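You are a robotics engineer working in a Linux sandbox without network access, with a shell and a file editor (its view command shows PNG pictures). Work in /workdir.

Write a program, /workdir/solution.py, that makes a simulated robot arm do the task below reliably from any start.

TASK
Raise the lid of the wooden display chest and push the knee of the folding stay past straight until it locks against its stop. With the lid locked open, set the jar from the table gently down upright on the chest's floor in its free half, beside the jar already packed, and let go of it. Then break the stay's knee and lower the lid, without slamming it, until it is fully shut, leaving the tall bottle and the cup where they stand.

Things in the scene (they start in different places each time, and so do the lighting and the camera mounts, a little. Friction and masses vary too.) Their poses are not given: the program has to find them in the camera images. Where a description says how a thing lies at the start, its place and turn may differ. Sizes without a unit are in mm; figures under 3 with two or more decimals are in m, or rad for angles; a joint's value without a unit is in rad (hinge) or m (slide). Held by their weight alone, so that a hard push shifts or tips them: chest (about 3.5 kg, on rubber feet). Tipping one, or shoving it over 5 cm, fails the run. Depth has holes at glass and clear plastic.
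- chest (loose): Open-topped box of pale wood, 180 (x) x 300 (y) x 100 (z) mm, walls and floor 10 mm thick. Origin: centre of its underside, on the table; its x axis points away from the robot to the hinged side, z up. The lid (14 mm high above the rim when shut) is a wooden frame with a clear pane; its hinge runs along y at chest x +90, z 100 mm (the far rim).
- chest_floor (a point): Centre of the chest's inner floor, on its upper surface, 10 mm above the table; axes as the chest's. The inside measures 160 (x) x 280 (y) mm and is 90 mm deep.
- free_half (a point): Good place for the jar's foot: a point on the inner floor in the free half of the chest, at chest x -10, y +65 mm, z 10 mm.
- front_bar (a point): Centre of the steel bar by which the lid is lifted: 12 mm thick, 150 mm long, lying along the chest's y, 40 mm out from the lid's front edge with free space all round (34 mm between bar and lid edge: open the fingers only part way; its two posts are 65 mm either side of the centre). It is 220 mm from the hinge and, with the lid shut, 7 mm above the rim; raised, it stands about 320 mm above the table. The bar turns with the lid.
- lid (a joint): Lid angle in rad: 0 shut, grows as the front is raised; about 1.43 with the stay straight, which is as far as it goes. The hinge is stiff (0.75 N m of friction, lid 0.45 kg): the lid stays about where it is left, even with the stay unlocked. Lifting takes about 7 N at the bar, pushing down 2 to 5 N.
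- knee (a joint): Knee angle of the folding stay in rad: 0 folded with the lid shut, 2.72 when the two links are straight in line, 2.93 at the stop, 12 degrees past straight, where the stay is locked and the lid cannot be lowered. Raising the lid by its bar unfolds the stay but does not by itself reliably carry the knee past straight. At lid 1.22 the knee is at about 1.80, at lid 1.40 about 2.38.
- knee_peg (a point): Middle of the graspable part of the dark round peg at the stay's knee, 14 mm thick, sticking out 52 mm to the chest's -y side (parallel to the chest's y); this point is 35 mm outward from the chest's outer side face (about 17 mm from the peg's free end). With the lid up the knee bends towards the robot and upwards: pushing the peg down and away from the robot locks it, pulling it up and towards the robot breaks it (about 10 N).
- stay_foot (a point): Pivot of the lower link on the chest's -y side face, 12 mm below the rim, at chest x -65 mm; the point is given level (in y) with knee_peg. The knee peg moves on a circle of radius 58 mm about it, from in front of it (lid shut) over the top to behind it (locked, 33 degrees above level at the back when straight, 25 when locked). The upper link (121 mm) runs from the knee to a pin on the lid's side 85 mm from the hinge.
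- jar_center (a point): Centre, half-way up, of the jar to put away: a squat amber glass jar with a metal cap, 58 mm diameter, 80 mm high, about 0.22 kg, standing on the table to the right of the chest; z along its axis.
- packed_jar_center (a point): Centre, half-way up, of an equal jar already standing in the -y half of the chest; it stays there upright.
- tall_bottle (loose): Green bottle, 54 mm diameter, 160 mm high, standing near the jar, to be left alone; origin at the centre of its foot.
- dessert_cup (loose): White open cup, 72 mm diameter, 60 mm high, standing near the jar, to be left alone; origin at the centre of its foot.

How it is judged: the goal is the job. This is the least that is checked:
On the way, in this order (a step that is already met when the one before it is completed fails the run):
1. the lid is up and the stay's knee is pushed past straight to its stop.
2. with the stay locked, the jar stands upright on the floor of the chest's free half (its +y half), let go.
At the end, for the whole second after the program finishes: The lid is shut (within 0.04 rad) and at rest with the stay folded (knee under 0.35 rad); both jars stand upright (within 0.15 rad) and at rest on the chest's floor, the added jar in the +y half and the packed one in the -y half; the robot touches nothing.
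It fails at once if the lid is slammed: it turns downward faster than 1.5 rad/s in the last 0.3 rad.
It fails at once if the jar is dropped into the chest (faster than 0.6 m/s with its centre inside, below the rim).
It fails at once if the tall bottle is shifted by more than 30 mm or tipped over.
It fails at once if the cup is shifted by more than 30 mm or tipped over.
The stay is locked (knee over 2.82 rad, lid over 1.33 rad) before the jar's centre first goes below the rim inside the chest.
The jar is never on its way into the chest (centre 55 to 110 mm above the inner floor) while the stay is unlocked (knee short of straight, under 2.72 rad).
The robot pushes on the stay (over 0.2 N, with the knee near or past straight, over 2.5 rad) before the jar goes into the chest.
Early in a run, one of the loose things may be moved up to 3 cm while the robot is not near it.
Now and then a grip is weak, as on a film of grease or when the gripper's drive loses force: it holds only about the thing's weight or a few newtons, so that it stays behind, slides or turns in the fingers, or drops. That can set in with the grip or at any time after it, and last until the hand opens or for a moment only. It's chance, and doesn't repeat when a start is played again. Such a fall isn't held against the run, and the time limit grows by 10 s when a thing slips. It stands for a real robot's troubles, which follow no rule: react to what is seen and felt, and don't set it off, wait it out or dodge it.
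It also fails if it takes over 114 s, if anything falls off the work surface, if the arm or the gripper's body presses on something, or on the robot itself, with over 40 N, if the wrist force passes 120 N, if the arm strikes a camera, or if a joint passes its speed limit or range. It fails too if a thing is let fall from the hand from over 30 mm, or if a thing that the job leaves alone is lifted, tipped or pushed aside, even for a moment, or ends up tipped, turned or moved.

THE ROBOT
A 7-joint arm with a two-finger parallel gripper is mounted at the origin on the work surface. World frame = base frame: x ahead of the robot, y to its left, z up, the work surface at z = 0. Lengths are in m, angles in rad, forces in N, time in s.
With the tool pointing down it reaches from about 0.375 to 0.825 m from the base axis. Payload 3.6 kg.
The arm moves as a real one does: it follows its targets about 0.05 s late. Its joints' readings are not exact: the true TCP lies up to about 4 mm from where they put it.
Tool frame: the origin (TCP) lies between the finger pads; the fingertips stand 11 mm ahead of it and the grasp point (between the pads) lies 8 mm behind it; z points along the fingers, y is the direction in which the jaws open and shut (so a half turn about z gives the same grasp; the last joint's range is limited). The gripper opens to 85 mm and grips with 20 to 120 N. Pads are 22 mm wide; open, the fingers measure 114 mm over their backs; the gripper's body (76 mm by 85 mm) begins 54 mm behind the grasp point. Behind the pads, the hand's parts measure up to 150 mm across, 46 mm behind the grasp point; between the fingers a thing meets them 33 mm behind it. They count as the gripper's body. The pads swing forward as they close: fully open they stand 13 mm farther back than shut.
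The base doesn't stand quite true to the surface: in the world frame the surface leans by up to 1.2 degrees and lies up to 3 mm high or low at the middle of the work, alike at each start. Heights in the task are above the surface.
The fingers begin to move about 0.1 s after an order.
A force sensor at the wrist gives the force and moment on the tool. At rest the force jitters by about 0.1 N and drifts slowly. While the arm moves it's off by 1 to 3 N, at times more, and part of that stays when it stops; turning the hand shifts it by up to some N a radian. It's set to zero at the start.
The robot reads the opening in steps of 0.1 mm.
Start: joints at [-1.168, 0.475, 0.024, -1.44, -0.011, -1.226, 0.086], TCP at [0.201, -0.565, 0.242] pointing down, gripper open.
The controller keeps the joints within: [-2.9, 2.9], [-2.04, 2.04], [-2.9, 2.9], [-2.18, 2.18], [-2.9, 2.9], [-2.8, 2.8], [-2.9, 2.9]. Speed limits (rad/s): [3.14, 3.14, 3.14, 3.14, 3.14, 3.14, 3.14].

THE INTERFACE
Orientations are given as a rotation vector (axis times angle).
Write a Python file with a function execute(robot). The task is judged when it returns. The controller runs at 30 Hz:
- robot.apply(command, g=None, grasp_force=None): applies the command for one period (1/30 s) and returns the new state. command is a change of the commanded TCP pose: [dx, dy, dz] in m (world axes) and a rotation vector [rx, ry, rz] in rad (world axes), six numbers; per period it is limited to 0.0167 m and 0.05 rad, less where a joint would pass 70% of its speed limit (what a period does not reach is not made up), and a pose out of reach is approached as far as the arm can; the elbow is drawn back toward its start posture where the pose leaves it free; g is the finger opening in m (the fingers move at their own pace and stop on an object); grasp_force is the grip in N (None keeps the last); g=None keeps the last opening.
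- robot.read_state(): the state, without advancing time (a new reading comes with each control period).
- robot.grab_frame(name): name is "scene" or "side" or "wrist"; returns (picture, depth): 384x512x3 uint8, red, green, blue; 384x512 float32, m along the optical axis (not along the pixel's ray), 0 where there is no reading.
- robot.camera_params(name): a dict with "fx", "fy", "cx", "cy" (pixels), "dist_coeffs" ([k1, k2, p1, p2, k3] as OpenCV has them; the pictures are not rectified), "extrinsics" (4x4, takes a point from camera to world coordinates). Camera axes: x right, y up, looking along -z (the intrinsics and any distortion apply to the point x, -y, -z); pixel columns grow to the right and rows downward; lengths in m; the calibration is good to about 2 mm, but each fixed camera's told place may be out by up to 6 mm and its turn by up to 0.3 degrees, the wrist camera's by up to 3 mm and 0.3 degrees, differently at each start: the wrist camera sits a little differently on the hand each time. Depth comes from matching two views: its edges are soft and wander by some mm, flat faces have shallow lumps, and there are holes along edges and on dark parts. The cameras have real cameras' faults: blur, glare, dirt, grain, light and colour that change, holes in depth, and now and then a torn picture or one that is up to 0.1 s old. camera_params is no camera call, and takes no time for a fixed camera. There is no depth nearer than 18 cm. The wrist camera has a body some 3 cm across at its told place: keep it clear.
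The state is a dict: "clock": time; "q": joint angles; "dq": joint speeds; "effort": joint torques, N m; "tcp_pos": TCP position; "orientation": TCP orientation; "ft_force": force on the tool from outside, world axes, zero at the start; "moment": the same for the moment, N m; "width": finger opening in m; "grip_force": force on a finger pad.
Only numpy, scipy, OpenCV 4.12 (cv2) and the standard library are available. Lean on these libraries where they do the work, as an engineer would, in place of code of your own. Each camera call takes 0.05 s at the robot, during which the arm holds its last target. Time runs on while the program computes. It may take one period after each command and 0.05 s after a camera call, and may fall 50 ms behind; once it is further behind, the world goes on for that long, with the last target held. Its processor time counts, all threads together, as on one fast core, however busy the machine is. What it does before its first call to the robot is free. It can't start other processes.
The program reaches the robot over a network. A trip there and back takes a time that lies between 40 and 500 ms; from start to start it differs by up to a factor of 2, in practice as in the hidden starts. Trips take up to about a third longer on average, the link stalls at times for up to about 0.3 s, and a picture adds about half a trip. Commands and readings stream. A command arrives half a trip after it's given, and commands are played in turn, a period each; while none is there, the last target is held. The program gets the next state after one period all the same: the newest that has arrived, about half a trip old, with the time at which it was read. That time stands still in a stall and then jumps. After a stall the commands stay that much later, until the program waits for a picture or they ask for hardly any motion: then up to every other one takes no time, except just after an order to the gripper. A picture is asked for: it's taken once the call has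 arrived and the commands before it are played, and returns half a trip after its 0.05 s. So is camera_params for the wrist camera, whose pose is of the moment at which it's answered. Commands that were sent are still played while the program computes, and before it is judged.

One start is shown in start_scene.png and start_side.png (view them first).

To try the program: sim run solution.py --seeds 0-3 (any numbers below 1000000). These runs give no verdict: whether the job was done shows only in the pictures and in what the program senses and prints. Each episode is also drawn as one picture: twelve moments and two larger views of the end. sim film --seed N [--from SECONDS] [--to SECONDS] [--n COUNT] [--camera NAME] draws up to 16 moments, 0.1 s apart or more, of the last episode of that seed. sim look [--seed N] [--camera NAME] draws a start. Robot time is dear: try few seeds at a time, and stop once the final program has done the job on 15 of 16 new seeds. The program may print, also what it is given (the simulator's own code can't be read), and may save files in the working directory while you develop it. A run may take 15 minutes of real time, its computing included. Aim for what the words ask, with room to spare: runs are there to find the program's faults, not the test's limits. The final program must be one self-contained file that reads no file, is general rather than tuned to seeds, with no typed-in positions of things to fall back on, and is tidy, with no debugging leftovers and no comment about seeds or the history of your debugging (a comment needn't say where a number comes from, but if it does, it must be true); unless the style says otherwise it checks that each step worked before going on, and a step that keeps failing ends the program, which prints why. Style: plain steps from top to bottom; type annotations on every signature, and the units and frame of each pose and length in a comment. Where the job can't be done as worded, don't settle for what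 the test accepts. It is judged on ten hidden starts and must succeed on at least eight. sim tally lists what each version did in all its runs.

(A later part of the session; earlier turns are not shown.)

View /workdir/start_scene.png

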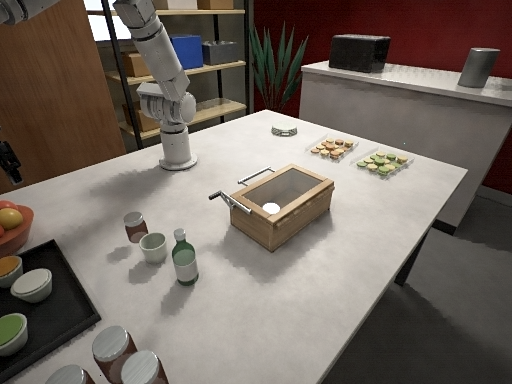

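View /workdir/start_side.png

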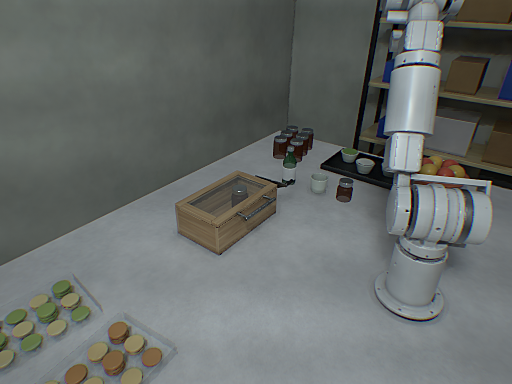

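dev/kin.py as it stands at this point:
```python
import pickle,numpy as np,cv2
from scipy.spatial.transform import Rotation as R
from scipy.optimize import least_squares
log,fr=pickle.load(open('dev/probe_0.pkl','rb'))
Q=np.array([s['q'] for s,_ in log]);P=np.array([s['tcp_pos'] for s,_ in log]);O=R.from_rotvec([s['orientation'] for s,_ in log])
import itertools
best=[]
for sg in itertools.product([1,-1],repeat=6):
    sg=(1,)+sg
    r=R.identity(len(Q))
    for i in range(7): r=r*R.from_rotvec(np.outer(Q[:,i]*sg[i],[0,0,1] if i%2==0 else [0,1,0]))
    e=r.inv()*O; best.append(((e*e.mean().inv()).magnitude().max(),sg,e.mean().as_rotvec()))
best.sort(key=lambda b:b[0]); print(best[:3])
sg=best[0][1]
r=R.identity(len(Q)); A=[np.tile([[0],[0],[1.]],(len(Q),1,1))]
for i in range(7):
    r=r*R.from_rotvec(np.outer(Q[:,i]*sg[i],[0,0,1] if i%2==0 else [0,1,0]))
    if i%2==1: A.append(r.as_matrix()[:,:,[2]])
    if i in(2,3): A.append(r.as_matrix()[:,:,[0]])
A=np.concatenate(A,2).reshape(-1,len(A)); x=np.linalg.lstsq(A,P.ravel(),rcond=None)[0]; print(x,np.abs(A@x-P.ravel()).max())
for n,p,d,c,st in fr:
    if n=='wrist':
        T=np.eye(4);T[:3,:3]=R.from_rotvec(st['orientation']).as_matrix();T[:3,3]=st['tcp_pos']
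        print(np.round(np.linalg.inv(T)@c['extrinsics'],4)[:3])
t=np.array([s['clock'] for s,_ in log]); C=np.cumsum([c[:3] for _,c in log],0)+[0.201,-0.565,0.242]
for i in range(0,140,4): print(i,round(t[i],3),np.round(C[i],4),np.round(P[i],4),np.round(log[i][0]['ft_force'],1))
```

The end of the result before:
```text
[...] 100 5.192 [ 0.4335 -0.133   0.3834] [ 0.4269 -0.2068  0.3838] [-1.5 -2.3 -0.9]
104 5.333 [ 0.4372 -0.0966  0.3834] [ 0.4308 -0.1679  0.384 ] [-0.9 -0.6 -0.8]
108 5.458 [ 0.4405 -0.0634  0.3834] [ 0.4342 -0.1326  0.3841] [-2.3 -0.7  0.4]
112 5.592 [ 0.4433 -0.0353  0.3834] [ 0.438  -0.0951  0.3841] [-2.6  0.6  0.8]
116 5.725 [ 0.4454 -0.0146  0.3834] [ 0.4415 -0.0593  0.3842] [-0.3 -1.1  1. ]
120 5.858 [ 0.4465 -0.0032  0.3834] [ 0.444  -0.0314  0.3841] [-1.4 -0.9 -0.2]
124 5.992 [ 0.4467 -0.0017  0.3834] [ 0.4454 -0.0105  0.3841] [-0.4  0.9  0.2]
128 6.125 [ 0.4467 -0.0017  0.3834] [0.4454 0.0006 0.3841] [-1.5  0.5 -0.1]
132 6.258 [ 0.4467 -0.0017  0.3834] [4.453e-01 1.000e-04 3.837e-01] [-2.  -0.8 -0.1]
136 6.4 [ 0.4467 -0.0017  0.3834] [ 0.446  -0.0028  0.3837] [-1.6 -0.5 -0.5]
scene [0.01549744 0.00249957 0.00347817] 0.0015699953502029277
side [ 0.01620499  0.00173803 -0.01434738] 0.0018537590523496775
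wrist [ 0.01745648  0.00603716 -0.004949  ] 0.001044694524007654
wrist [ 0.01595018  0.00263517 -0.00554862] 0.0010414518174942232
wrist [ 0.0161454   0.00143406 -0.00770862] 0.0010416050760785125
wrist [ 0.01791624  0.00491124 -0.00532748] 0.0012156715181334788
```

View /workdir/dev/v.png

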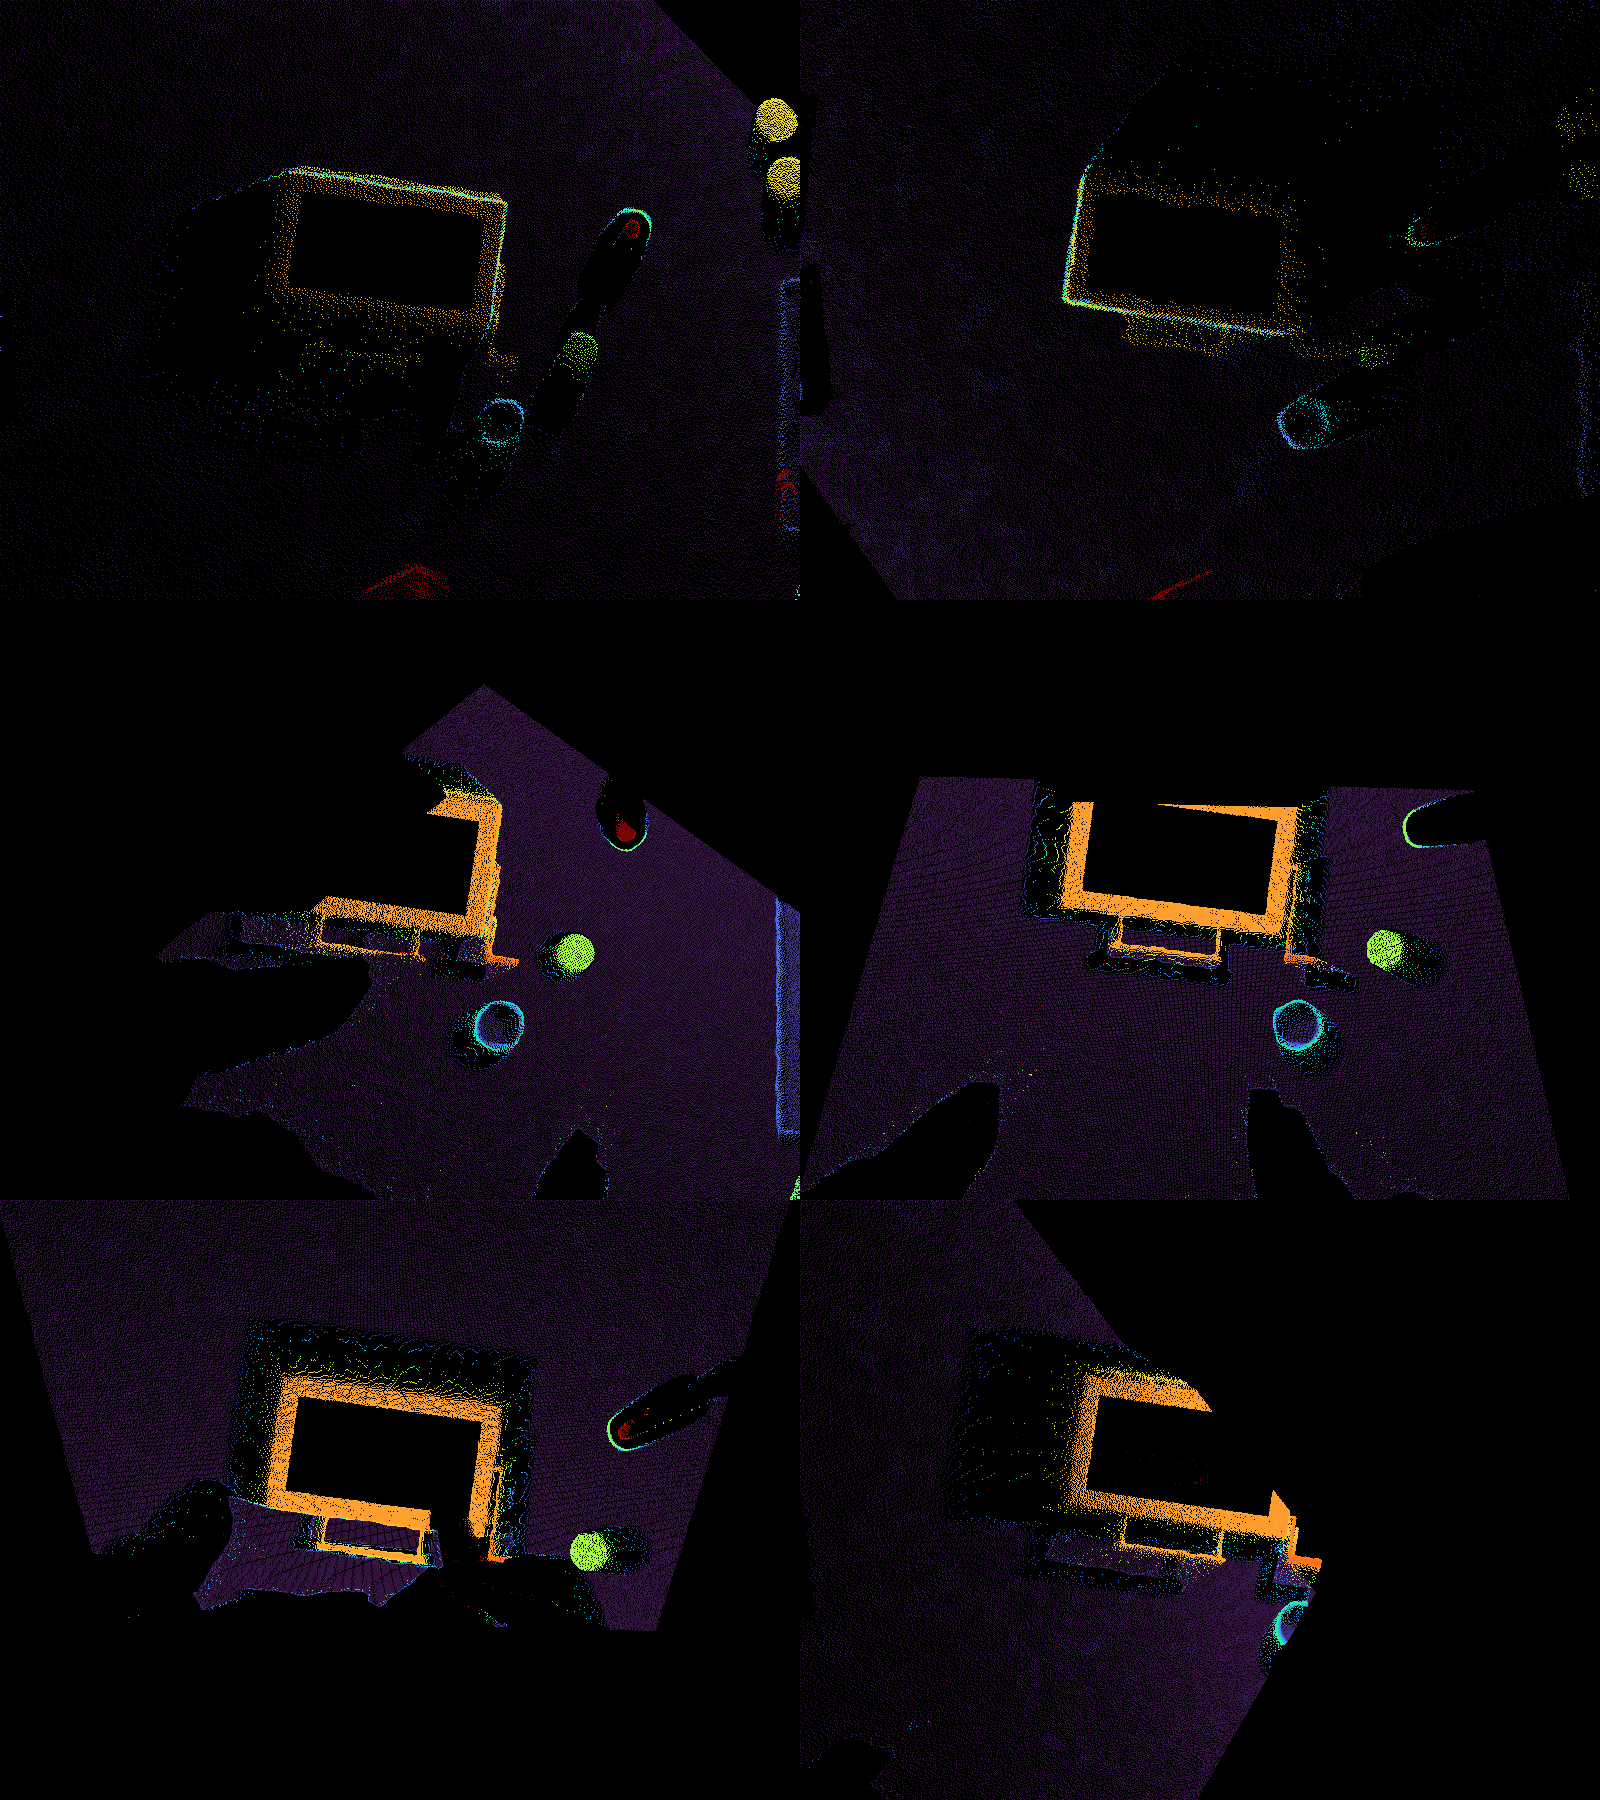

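```bash
cd /workdir && cat > dev/kin.py <<'E'
import pickle,numpy as np,cv2
from scipy.spatial.transform import Rotation as R
np.set_printoptions(suppress=True,precision=5,linewidth=150)
log,fr=pickle.load(open('dev/probe_0.pkl','rb'))
Q=np.array([s['q'] for s,_ in log]);P=np.array([s['tcp_pos'] for s,_ in log])
sg=(1,1,1,-1,1,-1,1)
r=R.identity(len(Q)); A=[r.as_matrix()]
for i in range(7):
    r=r*R.from_rotvec(np.outer(Q[:,i]*sg[i],[0,0,1] if i%2==0 else [0,1,0]))
    M=r.as_matrix().copy()
    M[:,:,2 if i%2==0 else 1]=0
    A.append(M)
A=np.concatenate(A,2).reshape(-1,24); x=np.linalg.lstsq(A,P.ravel(),rcond=1e-9)[0]; print(x.reshape(-1,3),np.abs(A@x-P.ravel()).max())
E
python3 dev/kin.py
```

```text
[[-0.      -0.       0.24778]
 [-0.       0.07087 -0.     ]
 [-0.      -0.       0.48869]
 [-0.      -0.06073 -0.     ]
 [-0.      -0.       0.39596]
 [-0.      -0.05584  0.     ]
 [ 0.       0.       0.30547]
 [ 0.      -0.       0.     ]] 1.3322676295501878e-15
```

```bash
cd /workdir && cat > dev/plot.py <<'E'
import numpy as np,cv2
COL=[(0,0,255),(0,160,0),(255,0,0),(0,0,0),(200,0,200),(0,160,200),(160,160,0)]
def panel(t,Y,name,W=1400,H=230,lim=None):
    Y=np.asarray(Y,float); Y=Y[:,None] if Y.ndim==1 else Y
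    im=np.full((H,W,3),255,np.uint8); lo,hi=lim or (Y.min(),Y.max()); hi+=1e-9
    X=(50+(t-t[0])/(t[-1]-t[0])*(W-60)); f=lambda y:H-15-(y-lo)/(hi-lo)*(H-30)
    st=1 if t[-1]-t[0]<35 else 5
    for k in np.arange(np.ceil(t[0]/st)*st,t[-1],st):
        x=int(50+(k-t[0])/(t[-1]-t[0])*(W-60)); cv2.line(im,(x,0),(x,H),(225,)*3); cv2.putText(im,'%g'%k,(x,H-2),0,.35,(0,0,0))
    for y in list(np.linspace(lo,hi,5))+[0]:
        cv2.line(im,(50,int(f(y))),(W,int(f(y))),(225,)*3 if y else (150,)*3); cv2.putText(im,'%.3g'%y,(0,int(f(y))),0,.35,(0,0,0))
    for j in range(Y.shape[1]): cv2.polylines(im,[np.c_[X,f(Y[:,j])].astype(np.int32)],False,COL[j],1,cv2.LINE_AA)
    cv2.putText(im,name,(60,12),0,.45,(0,0,0)); return im
E
cat > dev/t1.py <<'E'
import pickle,numpy as np,cv2
from plot import panel
log,fr=pickle.load(open('probe_0.pkl','rb'))
t=np.array([s['clock'] for s,_ in log]); C=np.cumsum([c[:3] for _,c in log],0)+[0.201,-0.565,0.242];P=np.array([s['tcp_pos'] for s,_ in log])
n=np.arange(len(t))/30
C2=np.roll(C,8,0)
cv2.imwrite('v.png',np.vstack([panel(n,(P-C2)*1e3,'err lag8',lim=(-8,8)),panel(n,np.gradient(C2,axis=0)*30,'v'),panel(n,[s['ft_force'] for s,_ in log],'F'),panel(n,[s['dq'] for s,_ in log],'dq')]))
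E
cd dev; python3 t1.py; python3 - <<'E'
import pickle,cv2,numpy as np
log,fr=pickle.load(open('probe_0.pkl','rb'))
a=cv2.resize(fr[4][1][0:256,200:480,::-1],None,fx=3,fy=3,interpolation=cv2.INTER_CUBIC)
b=cv2.resize(fr[8][1][0:256,232:512,::-1],None,fx=3,fy=3,interpolation=cv2.INTER_CUBIC)
cv2.imwrite('v1.png',np.hstack([a,b]))
E
```

View /workdir/dev/v.png

View /workdir/dev/v1.png

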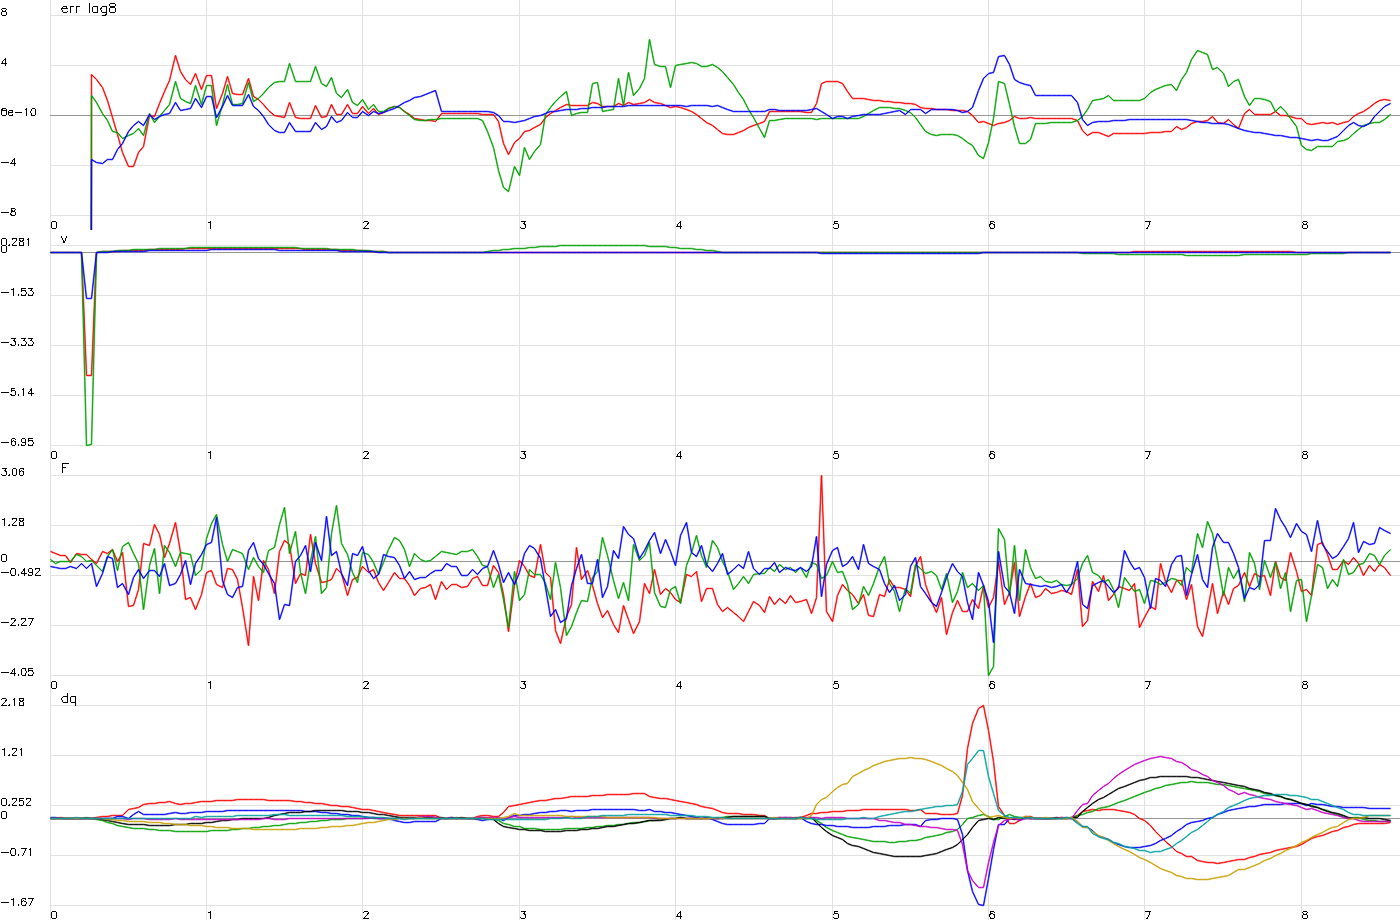

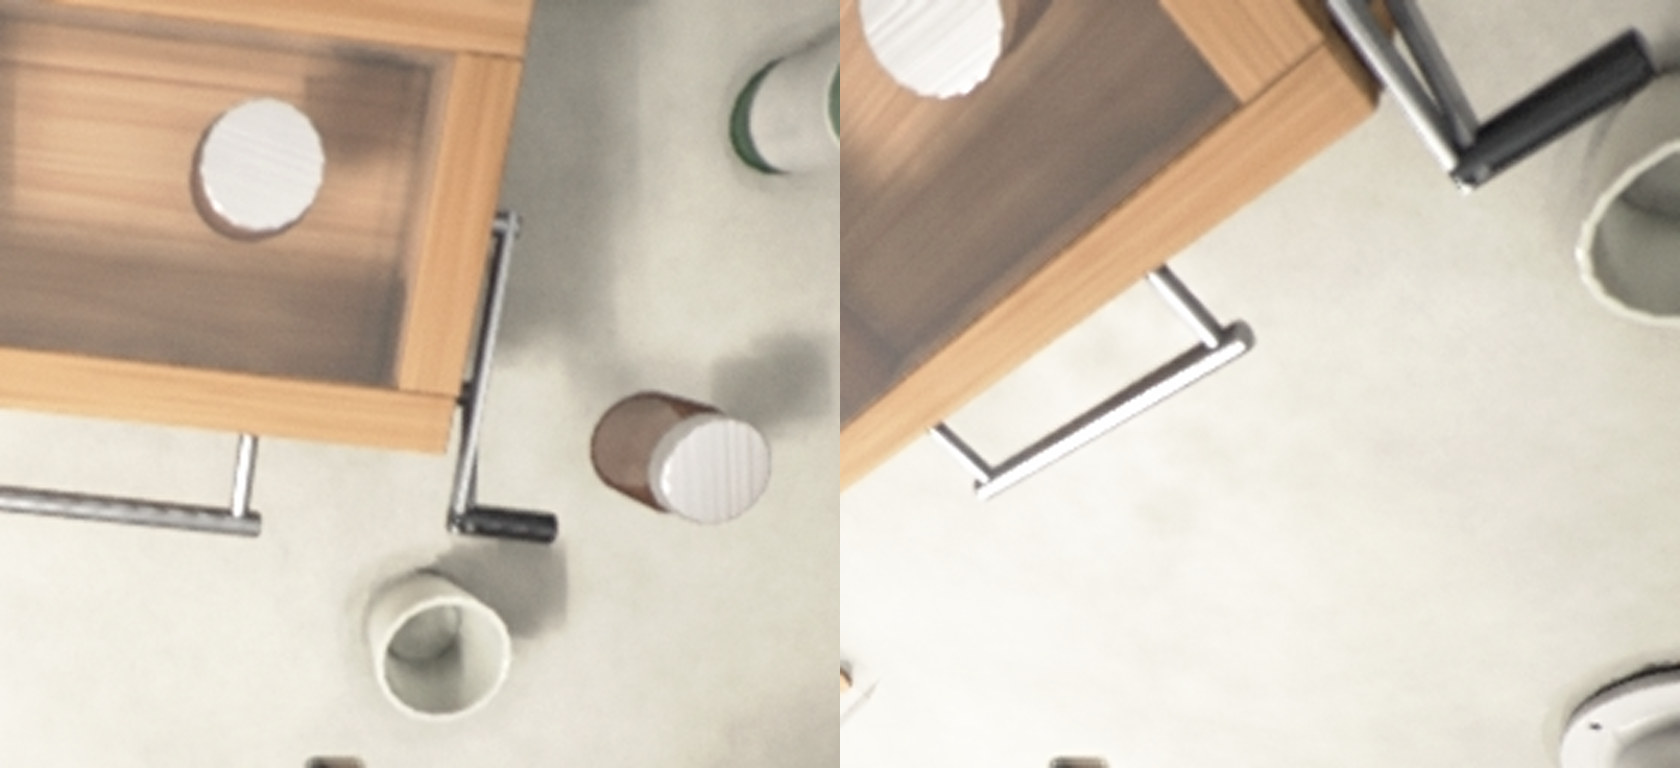

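```bash
cd /workdir/dev && cat > t2.py <<'E'
import pickle,numpy as np,cv2
from scipy.spatial.transform import Rotation as R
log,fr=pickle.load(open('probe_0.pkl','rb'))
def cloud(d,c):
    lo=cv2.erode(d,np.ones((3,3)));hi=cv2.dilate(d,np.ones((3,3)))
    v,u=np.nonzero((d>0)&(hi-d<0.012*d/0.4)); K=np.array([[c['fx'],0,c['cx']],[0,c['fy'],c['cy']],[0,0,1]])
    v,u=np.nonzero(d>0)
    xy=cv2.undistortPoints(np.c_[u,v].astype(float)[:,None],K,c['dist_coeffs'])[:,0]; z=d[v,u]
    p=np.c_[xy[:,0]*z,-xy[:,1]*z,-z]; E=c['extrinsics']; return p@E[:3,:3].T+E[:3,3]
n,p,d,c,st=fr[7]; P=cloud(d,c); h=P[:,2]-P[:,:2]@[0.0161,0.0014]+0.0077
m=(abs(h-0.114)<0.004)&(P[:,1]>-0.16)&(P[:,0]>0.47)
print(cv2.minAreaRect(P[m,:2].astype(np.float32)))
ims=[]
for i in (3,4,7,8):
    n,p,d,c,st=fr[i]; P=cloud(d,c)
    Rc=R.from_euler('y',-0.0161)*R.from_euler('z',-0.135)
    L=Rc.inv().apply(P-[0.565,-0.005,0.0035])*1000
    im=np.zeros((700,900,3),np.uint8)
    for g in range(-200,201,50):
        cv2.line(im,(0,(120-g)*2),(900,(120-g)*2),(60,)*3);cv2.line(im,((200-g)*2,0),((200-g)*2,560),(60,)*3)
    m=(L[:,2]>95)&(abs(L[:,1])<230)&(L[:,0]>-150)&(L[:,0]<118)
    col=cv2.applyColorMap(np.clip((L[m,2]-95)/35*255,0,255).astype(np.uint8)[:,None],cv2.COLORMAP_TURBO)[:,0]
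    for (x,y,z),k in zip(L[m],col): cv2.circle(im,(int((200-y)*2),int((120-x)*2)),1,k.tolist(),-1)
    m=(abs(L[:,1])<50)&(L[:,2]>70)&(L[:,2]<125)&(L[:,0]>-150)&(L[:,0]<118)
    for (x,y,z) in L[m]: im[int(699-(z-70)*2.5),int((x+160)*2.5)]=255
    m=(abs(L[:,1]+185)<12)&(L[:,2]>70)&(L[:,2]<125)&(L[:,0]>-150)&(L[:,0]<118)
    for (x,y,z) in L[m]: im[int(699-(z-70)*2.5),int((x+160)*2.5)]=(0,0,255)
    ims.append(im)
cv2.imwrite('v.png',np.vstack([np.hstack(ims[:2]),np.hstack(ims[2:])]))
E
python3 t2.py
```

View /workdir/dev/v.png

```text
((0.5575954914093018, 0.002773076295852661), (0.3456071615219116, 0.18923036754131317), 82.1059799194336)
```

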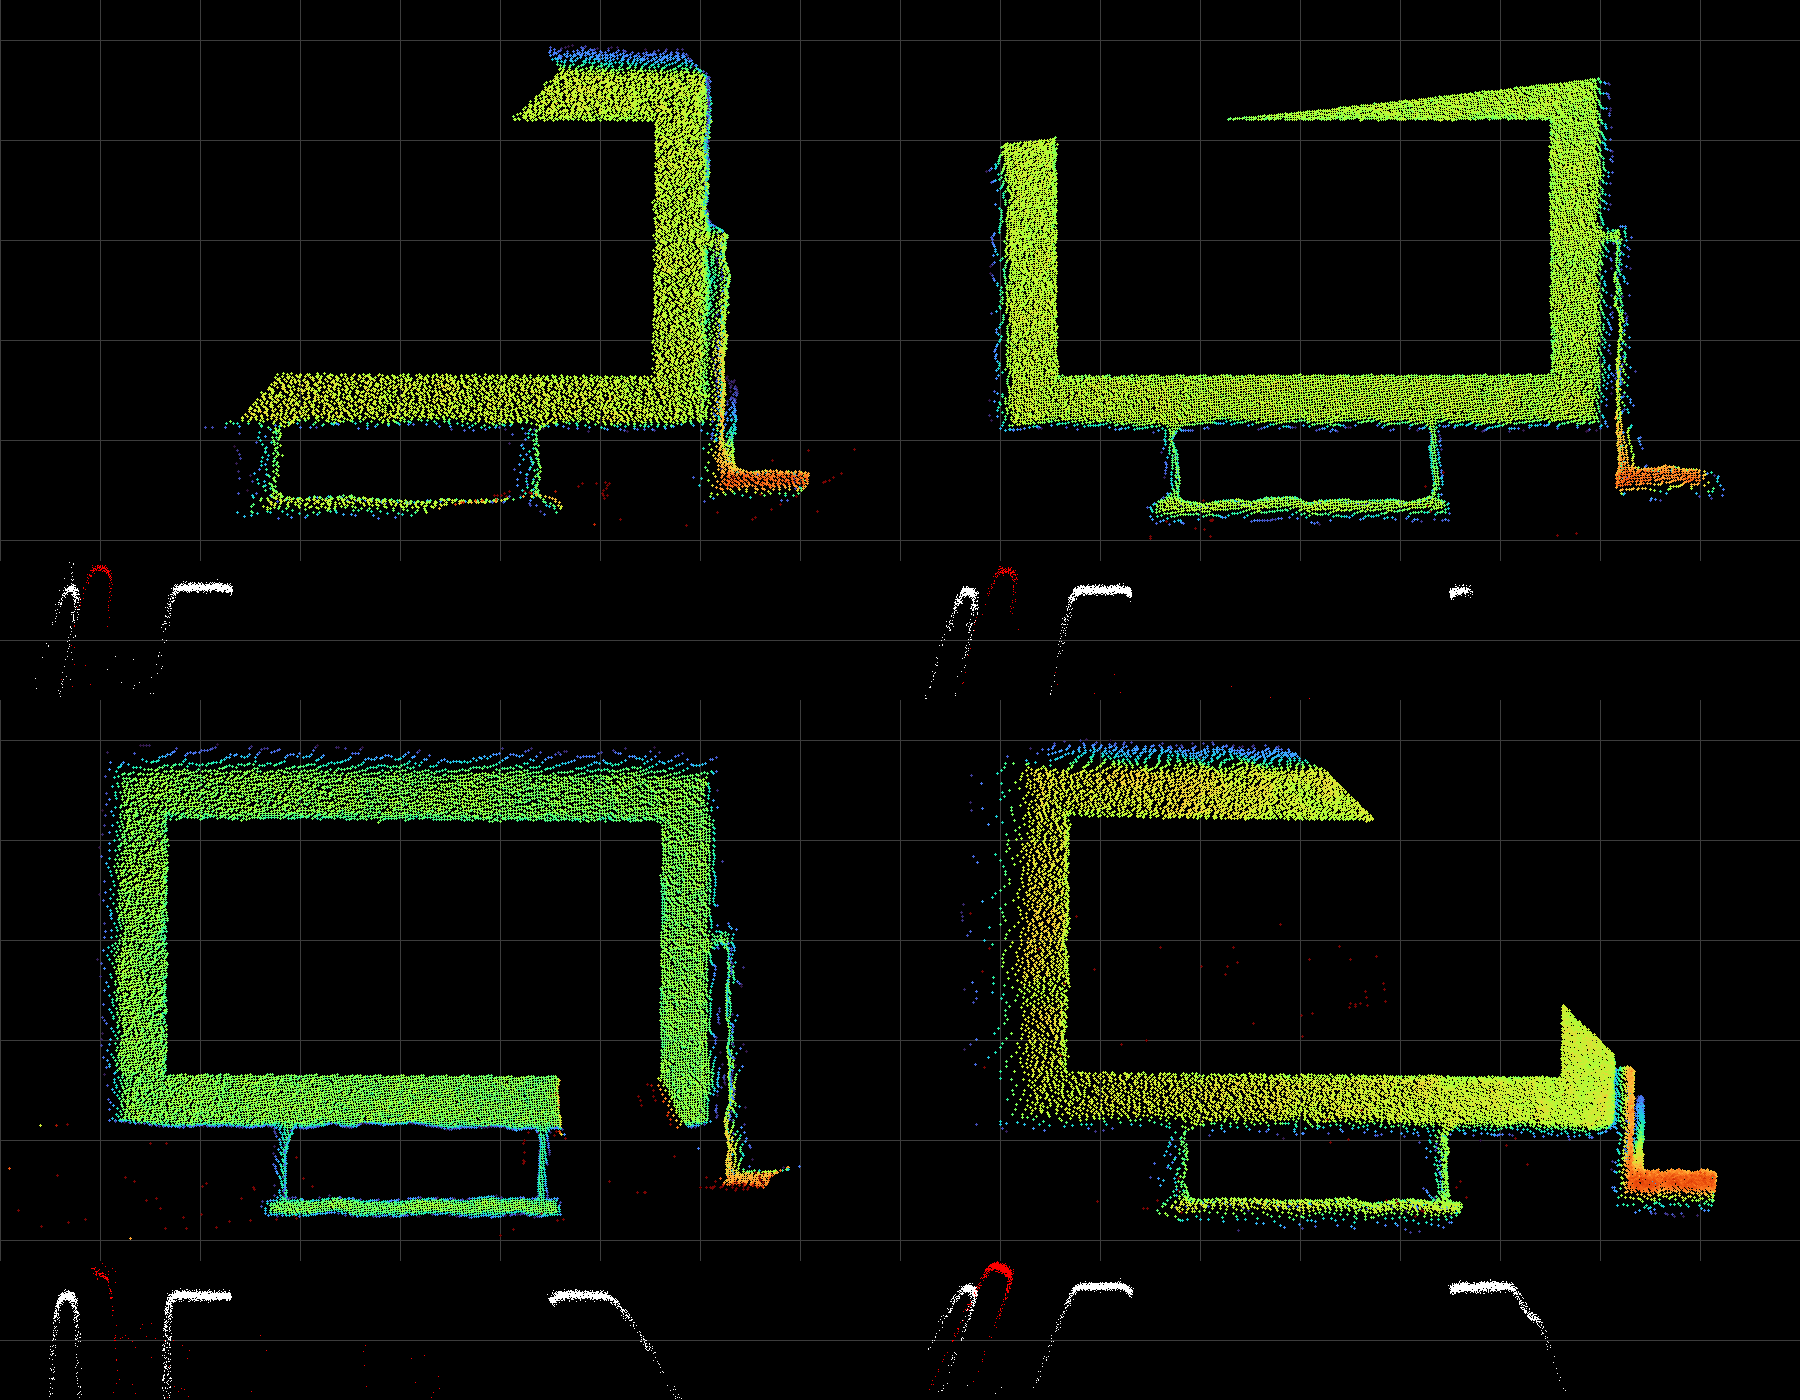

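```bash
cd /workdir && cat > dev/probe2.py <<'E'
import pickle,glob,time
def execute(robot):
    fr=[]
    for n in ('scene','side'):
        p,d=robot.grab_frame(n); fr.append((n,p,d,robot.camera_params(n),robot.read_state()))
    print([round(f[4]['clock'],2) for f in fr])
    pickle.dump(([],fr),open(f'/workdir/dev/lay_{time.time_ns()}.pkl','wb'))
E
time sim run dev/probe2.py --seeds 1-14 | grep -v peaks | tr '\n' ' '; ls dev
```

```text
seed 1: ran (2.05 s)   printed:     [0.27, 0.64] seed 2: ran (2.04 s)   printed:     [0.26, 0.63] seed 3: ran (1.85 s)   printed:     [0.2, 0.47] seed 4: ran (1.87 s)   printed:     [0.21, 0.49] seed 5: ran (1.8 s)   printed:     [0.18, 0.43] seed 6: ran (1.87 s)   printed:     [0.21, 0.5] seed 7: ran (2.1 s)   printed:     [0.28, 0.69] seed 8: ran (1.89 s)   printed:     [0.23, 0.52] seed 9: ran (1.81 s)   printed:     [0.19, 0.44] seed 10: ran (1.94 s)   printed:     [0.23, 0.56] seed 11: ran (1.77 s)   printed:     [0.17, 0.42] seed 12: ran (1.92 s)   printed:     [0.23, 0.53] seed 13: ran (1.85 s)   printed:     [0.2, 0.47] seed 14: ran (1.93 s)   printed:     [0.23, 0.55] 14 run kin.py
lay_1799216250756820498.pkl
lay_1799216251246188642.pkl
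lay_1799216251497548534.pkl
lay_1799216252602614733.pkl
lay_1799216260158148643.pkl
lay_1799216260739377181.pkl
lay_1799216262637163508.pkl
lay_1799216262666547941.pkl
lay_1799216269621915408.pkl
lay_1799216270892249950.pkl
lay_1799216272709882223.pkl
lay_1799216272729945419.pkl
lay_1799216278295372857.pkl
lay_1799216279802219300.pkl
plot.py
probe.py
probe2.py
probe_0.pkl
t1.py
t2.py
top.py
v.png
v1.png
view.py

real	0m38.161s
user	0m0.053s
sys	0m0.047s
```

```bash
cd /workdir/dev && cat > t3.py <<'E'
import pickle,glob,numpy as np,cv2
def cloud(d,c):
    k=np.ones((3,3),np.uint8); hi=cv2.dilate(d,k); lo=-cv2.dilate(np.where(d>0,-d,-9).astype(np.float32),k)
    v,u=np.nonzero((d>0)&(hi-lo<0.035*d)); K=np.array([[c['fx'],0,c['cx']],[0,c['fy'],c['cy']],[0,0,1]])
    xy=cv2.undistortPoints(np.c_[u,v].astype(float)[:,None],K,c['dist_coeffs'])[:,0]; z=d[v,u]
    p=np.c_[xy[:,0]*z,-xy[:,1]*z,-z]; E=c['extrinsics']; return p@E[:3,:3].T+E[:3,3]
ims=[]
for f in sorted(glob.glob('lay_*.pkl')):
    _,fr=pickle.load(open(f,'rb')); A_=[]
    for n,p,d,c,st in fr:
        P=cloud(d,c)
        m=(P[:,0]>0.2)&(P[:,0]<0.9)&(abs(P[:,1])<0.5)&(abs(P[:,2])<0.04)
        A=np.c_[P[m,0]-.55,P[m,1],np.ones(m.sum())]; z=P[m,2]; w=np.ones(len(z),bool)
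        for tol in (.015,.008,.004,.004,0.004): x=np.linalg.lstsq(A[w],z[w],rcond=None)[0]; w=abs(A@x-z)<tol
        print(n,np.round(x,4),end=' '); P[:,2]-=(P[:,:2]-[.55,0])@x[:2]+x[2]; A_.append(P)
    print()
    P=np.vstack(A_); P=P[np.argsort(P[:,2])]
    im=np.zeros((350,480,3),np.uint8); r=((0.95-P[:,0])*400).astype(int); cc=((0.5-P[:,1])*400).astype(int)
    for g in range(0,480,40): im[:,g]=50; im[(g+20)%350 if g<330 else 20]=50
    h=P[:,2]; m=(r>=0)&(r<350)&(cc>=0)&(cc<480)&(h<0.2)&(h>0.012)
    im[r[m],cc[m]]=cv2.applyColorMap(np.clip(h[m]/0.16*255,0,255).astype(np.uint8)[:,None],cv2.COLORMAP_TURBO)[:,0]
    ims.append(im)
while len(ims)%4: ims.append(ims[0]*0)
cv2.imwrite('v.png',np.vstack([np.hstack(ims[i:i+4]) for i in range(0,len(ims),4)]))
E
python3 t3.py
```

View /workdir/dev/v.png

```text
scene [ 0.0223 -0.0026 -0.0002] side [ 0.0214 -0.0054  0.0047] 
scene [0.0212 0.0045 0.0029] side [0.0268 0.0011 0.0017] 
scene [0.021  0.0021 0.0044] side [ 0.0181 -0.0017  0.0005] 
scene [0.0183 0.0003 0.004 ] side [0.0183 0.0022 0.0008] 
scene [ 0.0184 -0.0023  0.004 ] side [0.0226 0.0017 0.0049] 
scene [ 0.0228 -0.0005 -0.0006] side [ 0.0248 -0.0012  0.0091] 
scene [0.0173 0.0006 0.0046] side [ 0.0201 -0.0005  0.0071] 
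scene [ 0.0232 -0.0043 -0.0015] side [ 0.0192 -0.0025  0.0065] 
scene [0.0221 0.0037 0.0065] side [ 0.0186  0.003  -0.0072] 
scene [0.0238 0.0008 0.0062] side [0.0176 0.0032 0.001 ] 
scene [ 0.0246 -0.0032 -0.003 ] side [ 0.0203 -0.001   0.0059] 
scene [ 0.0184 -0.0018  0.004 ] side [0.021  0.0003 0.0063] 
scene [ 0.0245 -0.0019  0.0025] side [0.0151 0.0006 0.0012] 
scene [0.0213 0.0045 0.0033] side [ 0.0213 -0.0033  0.0013]
```

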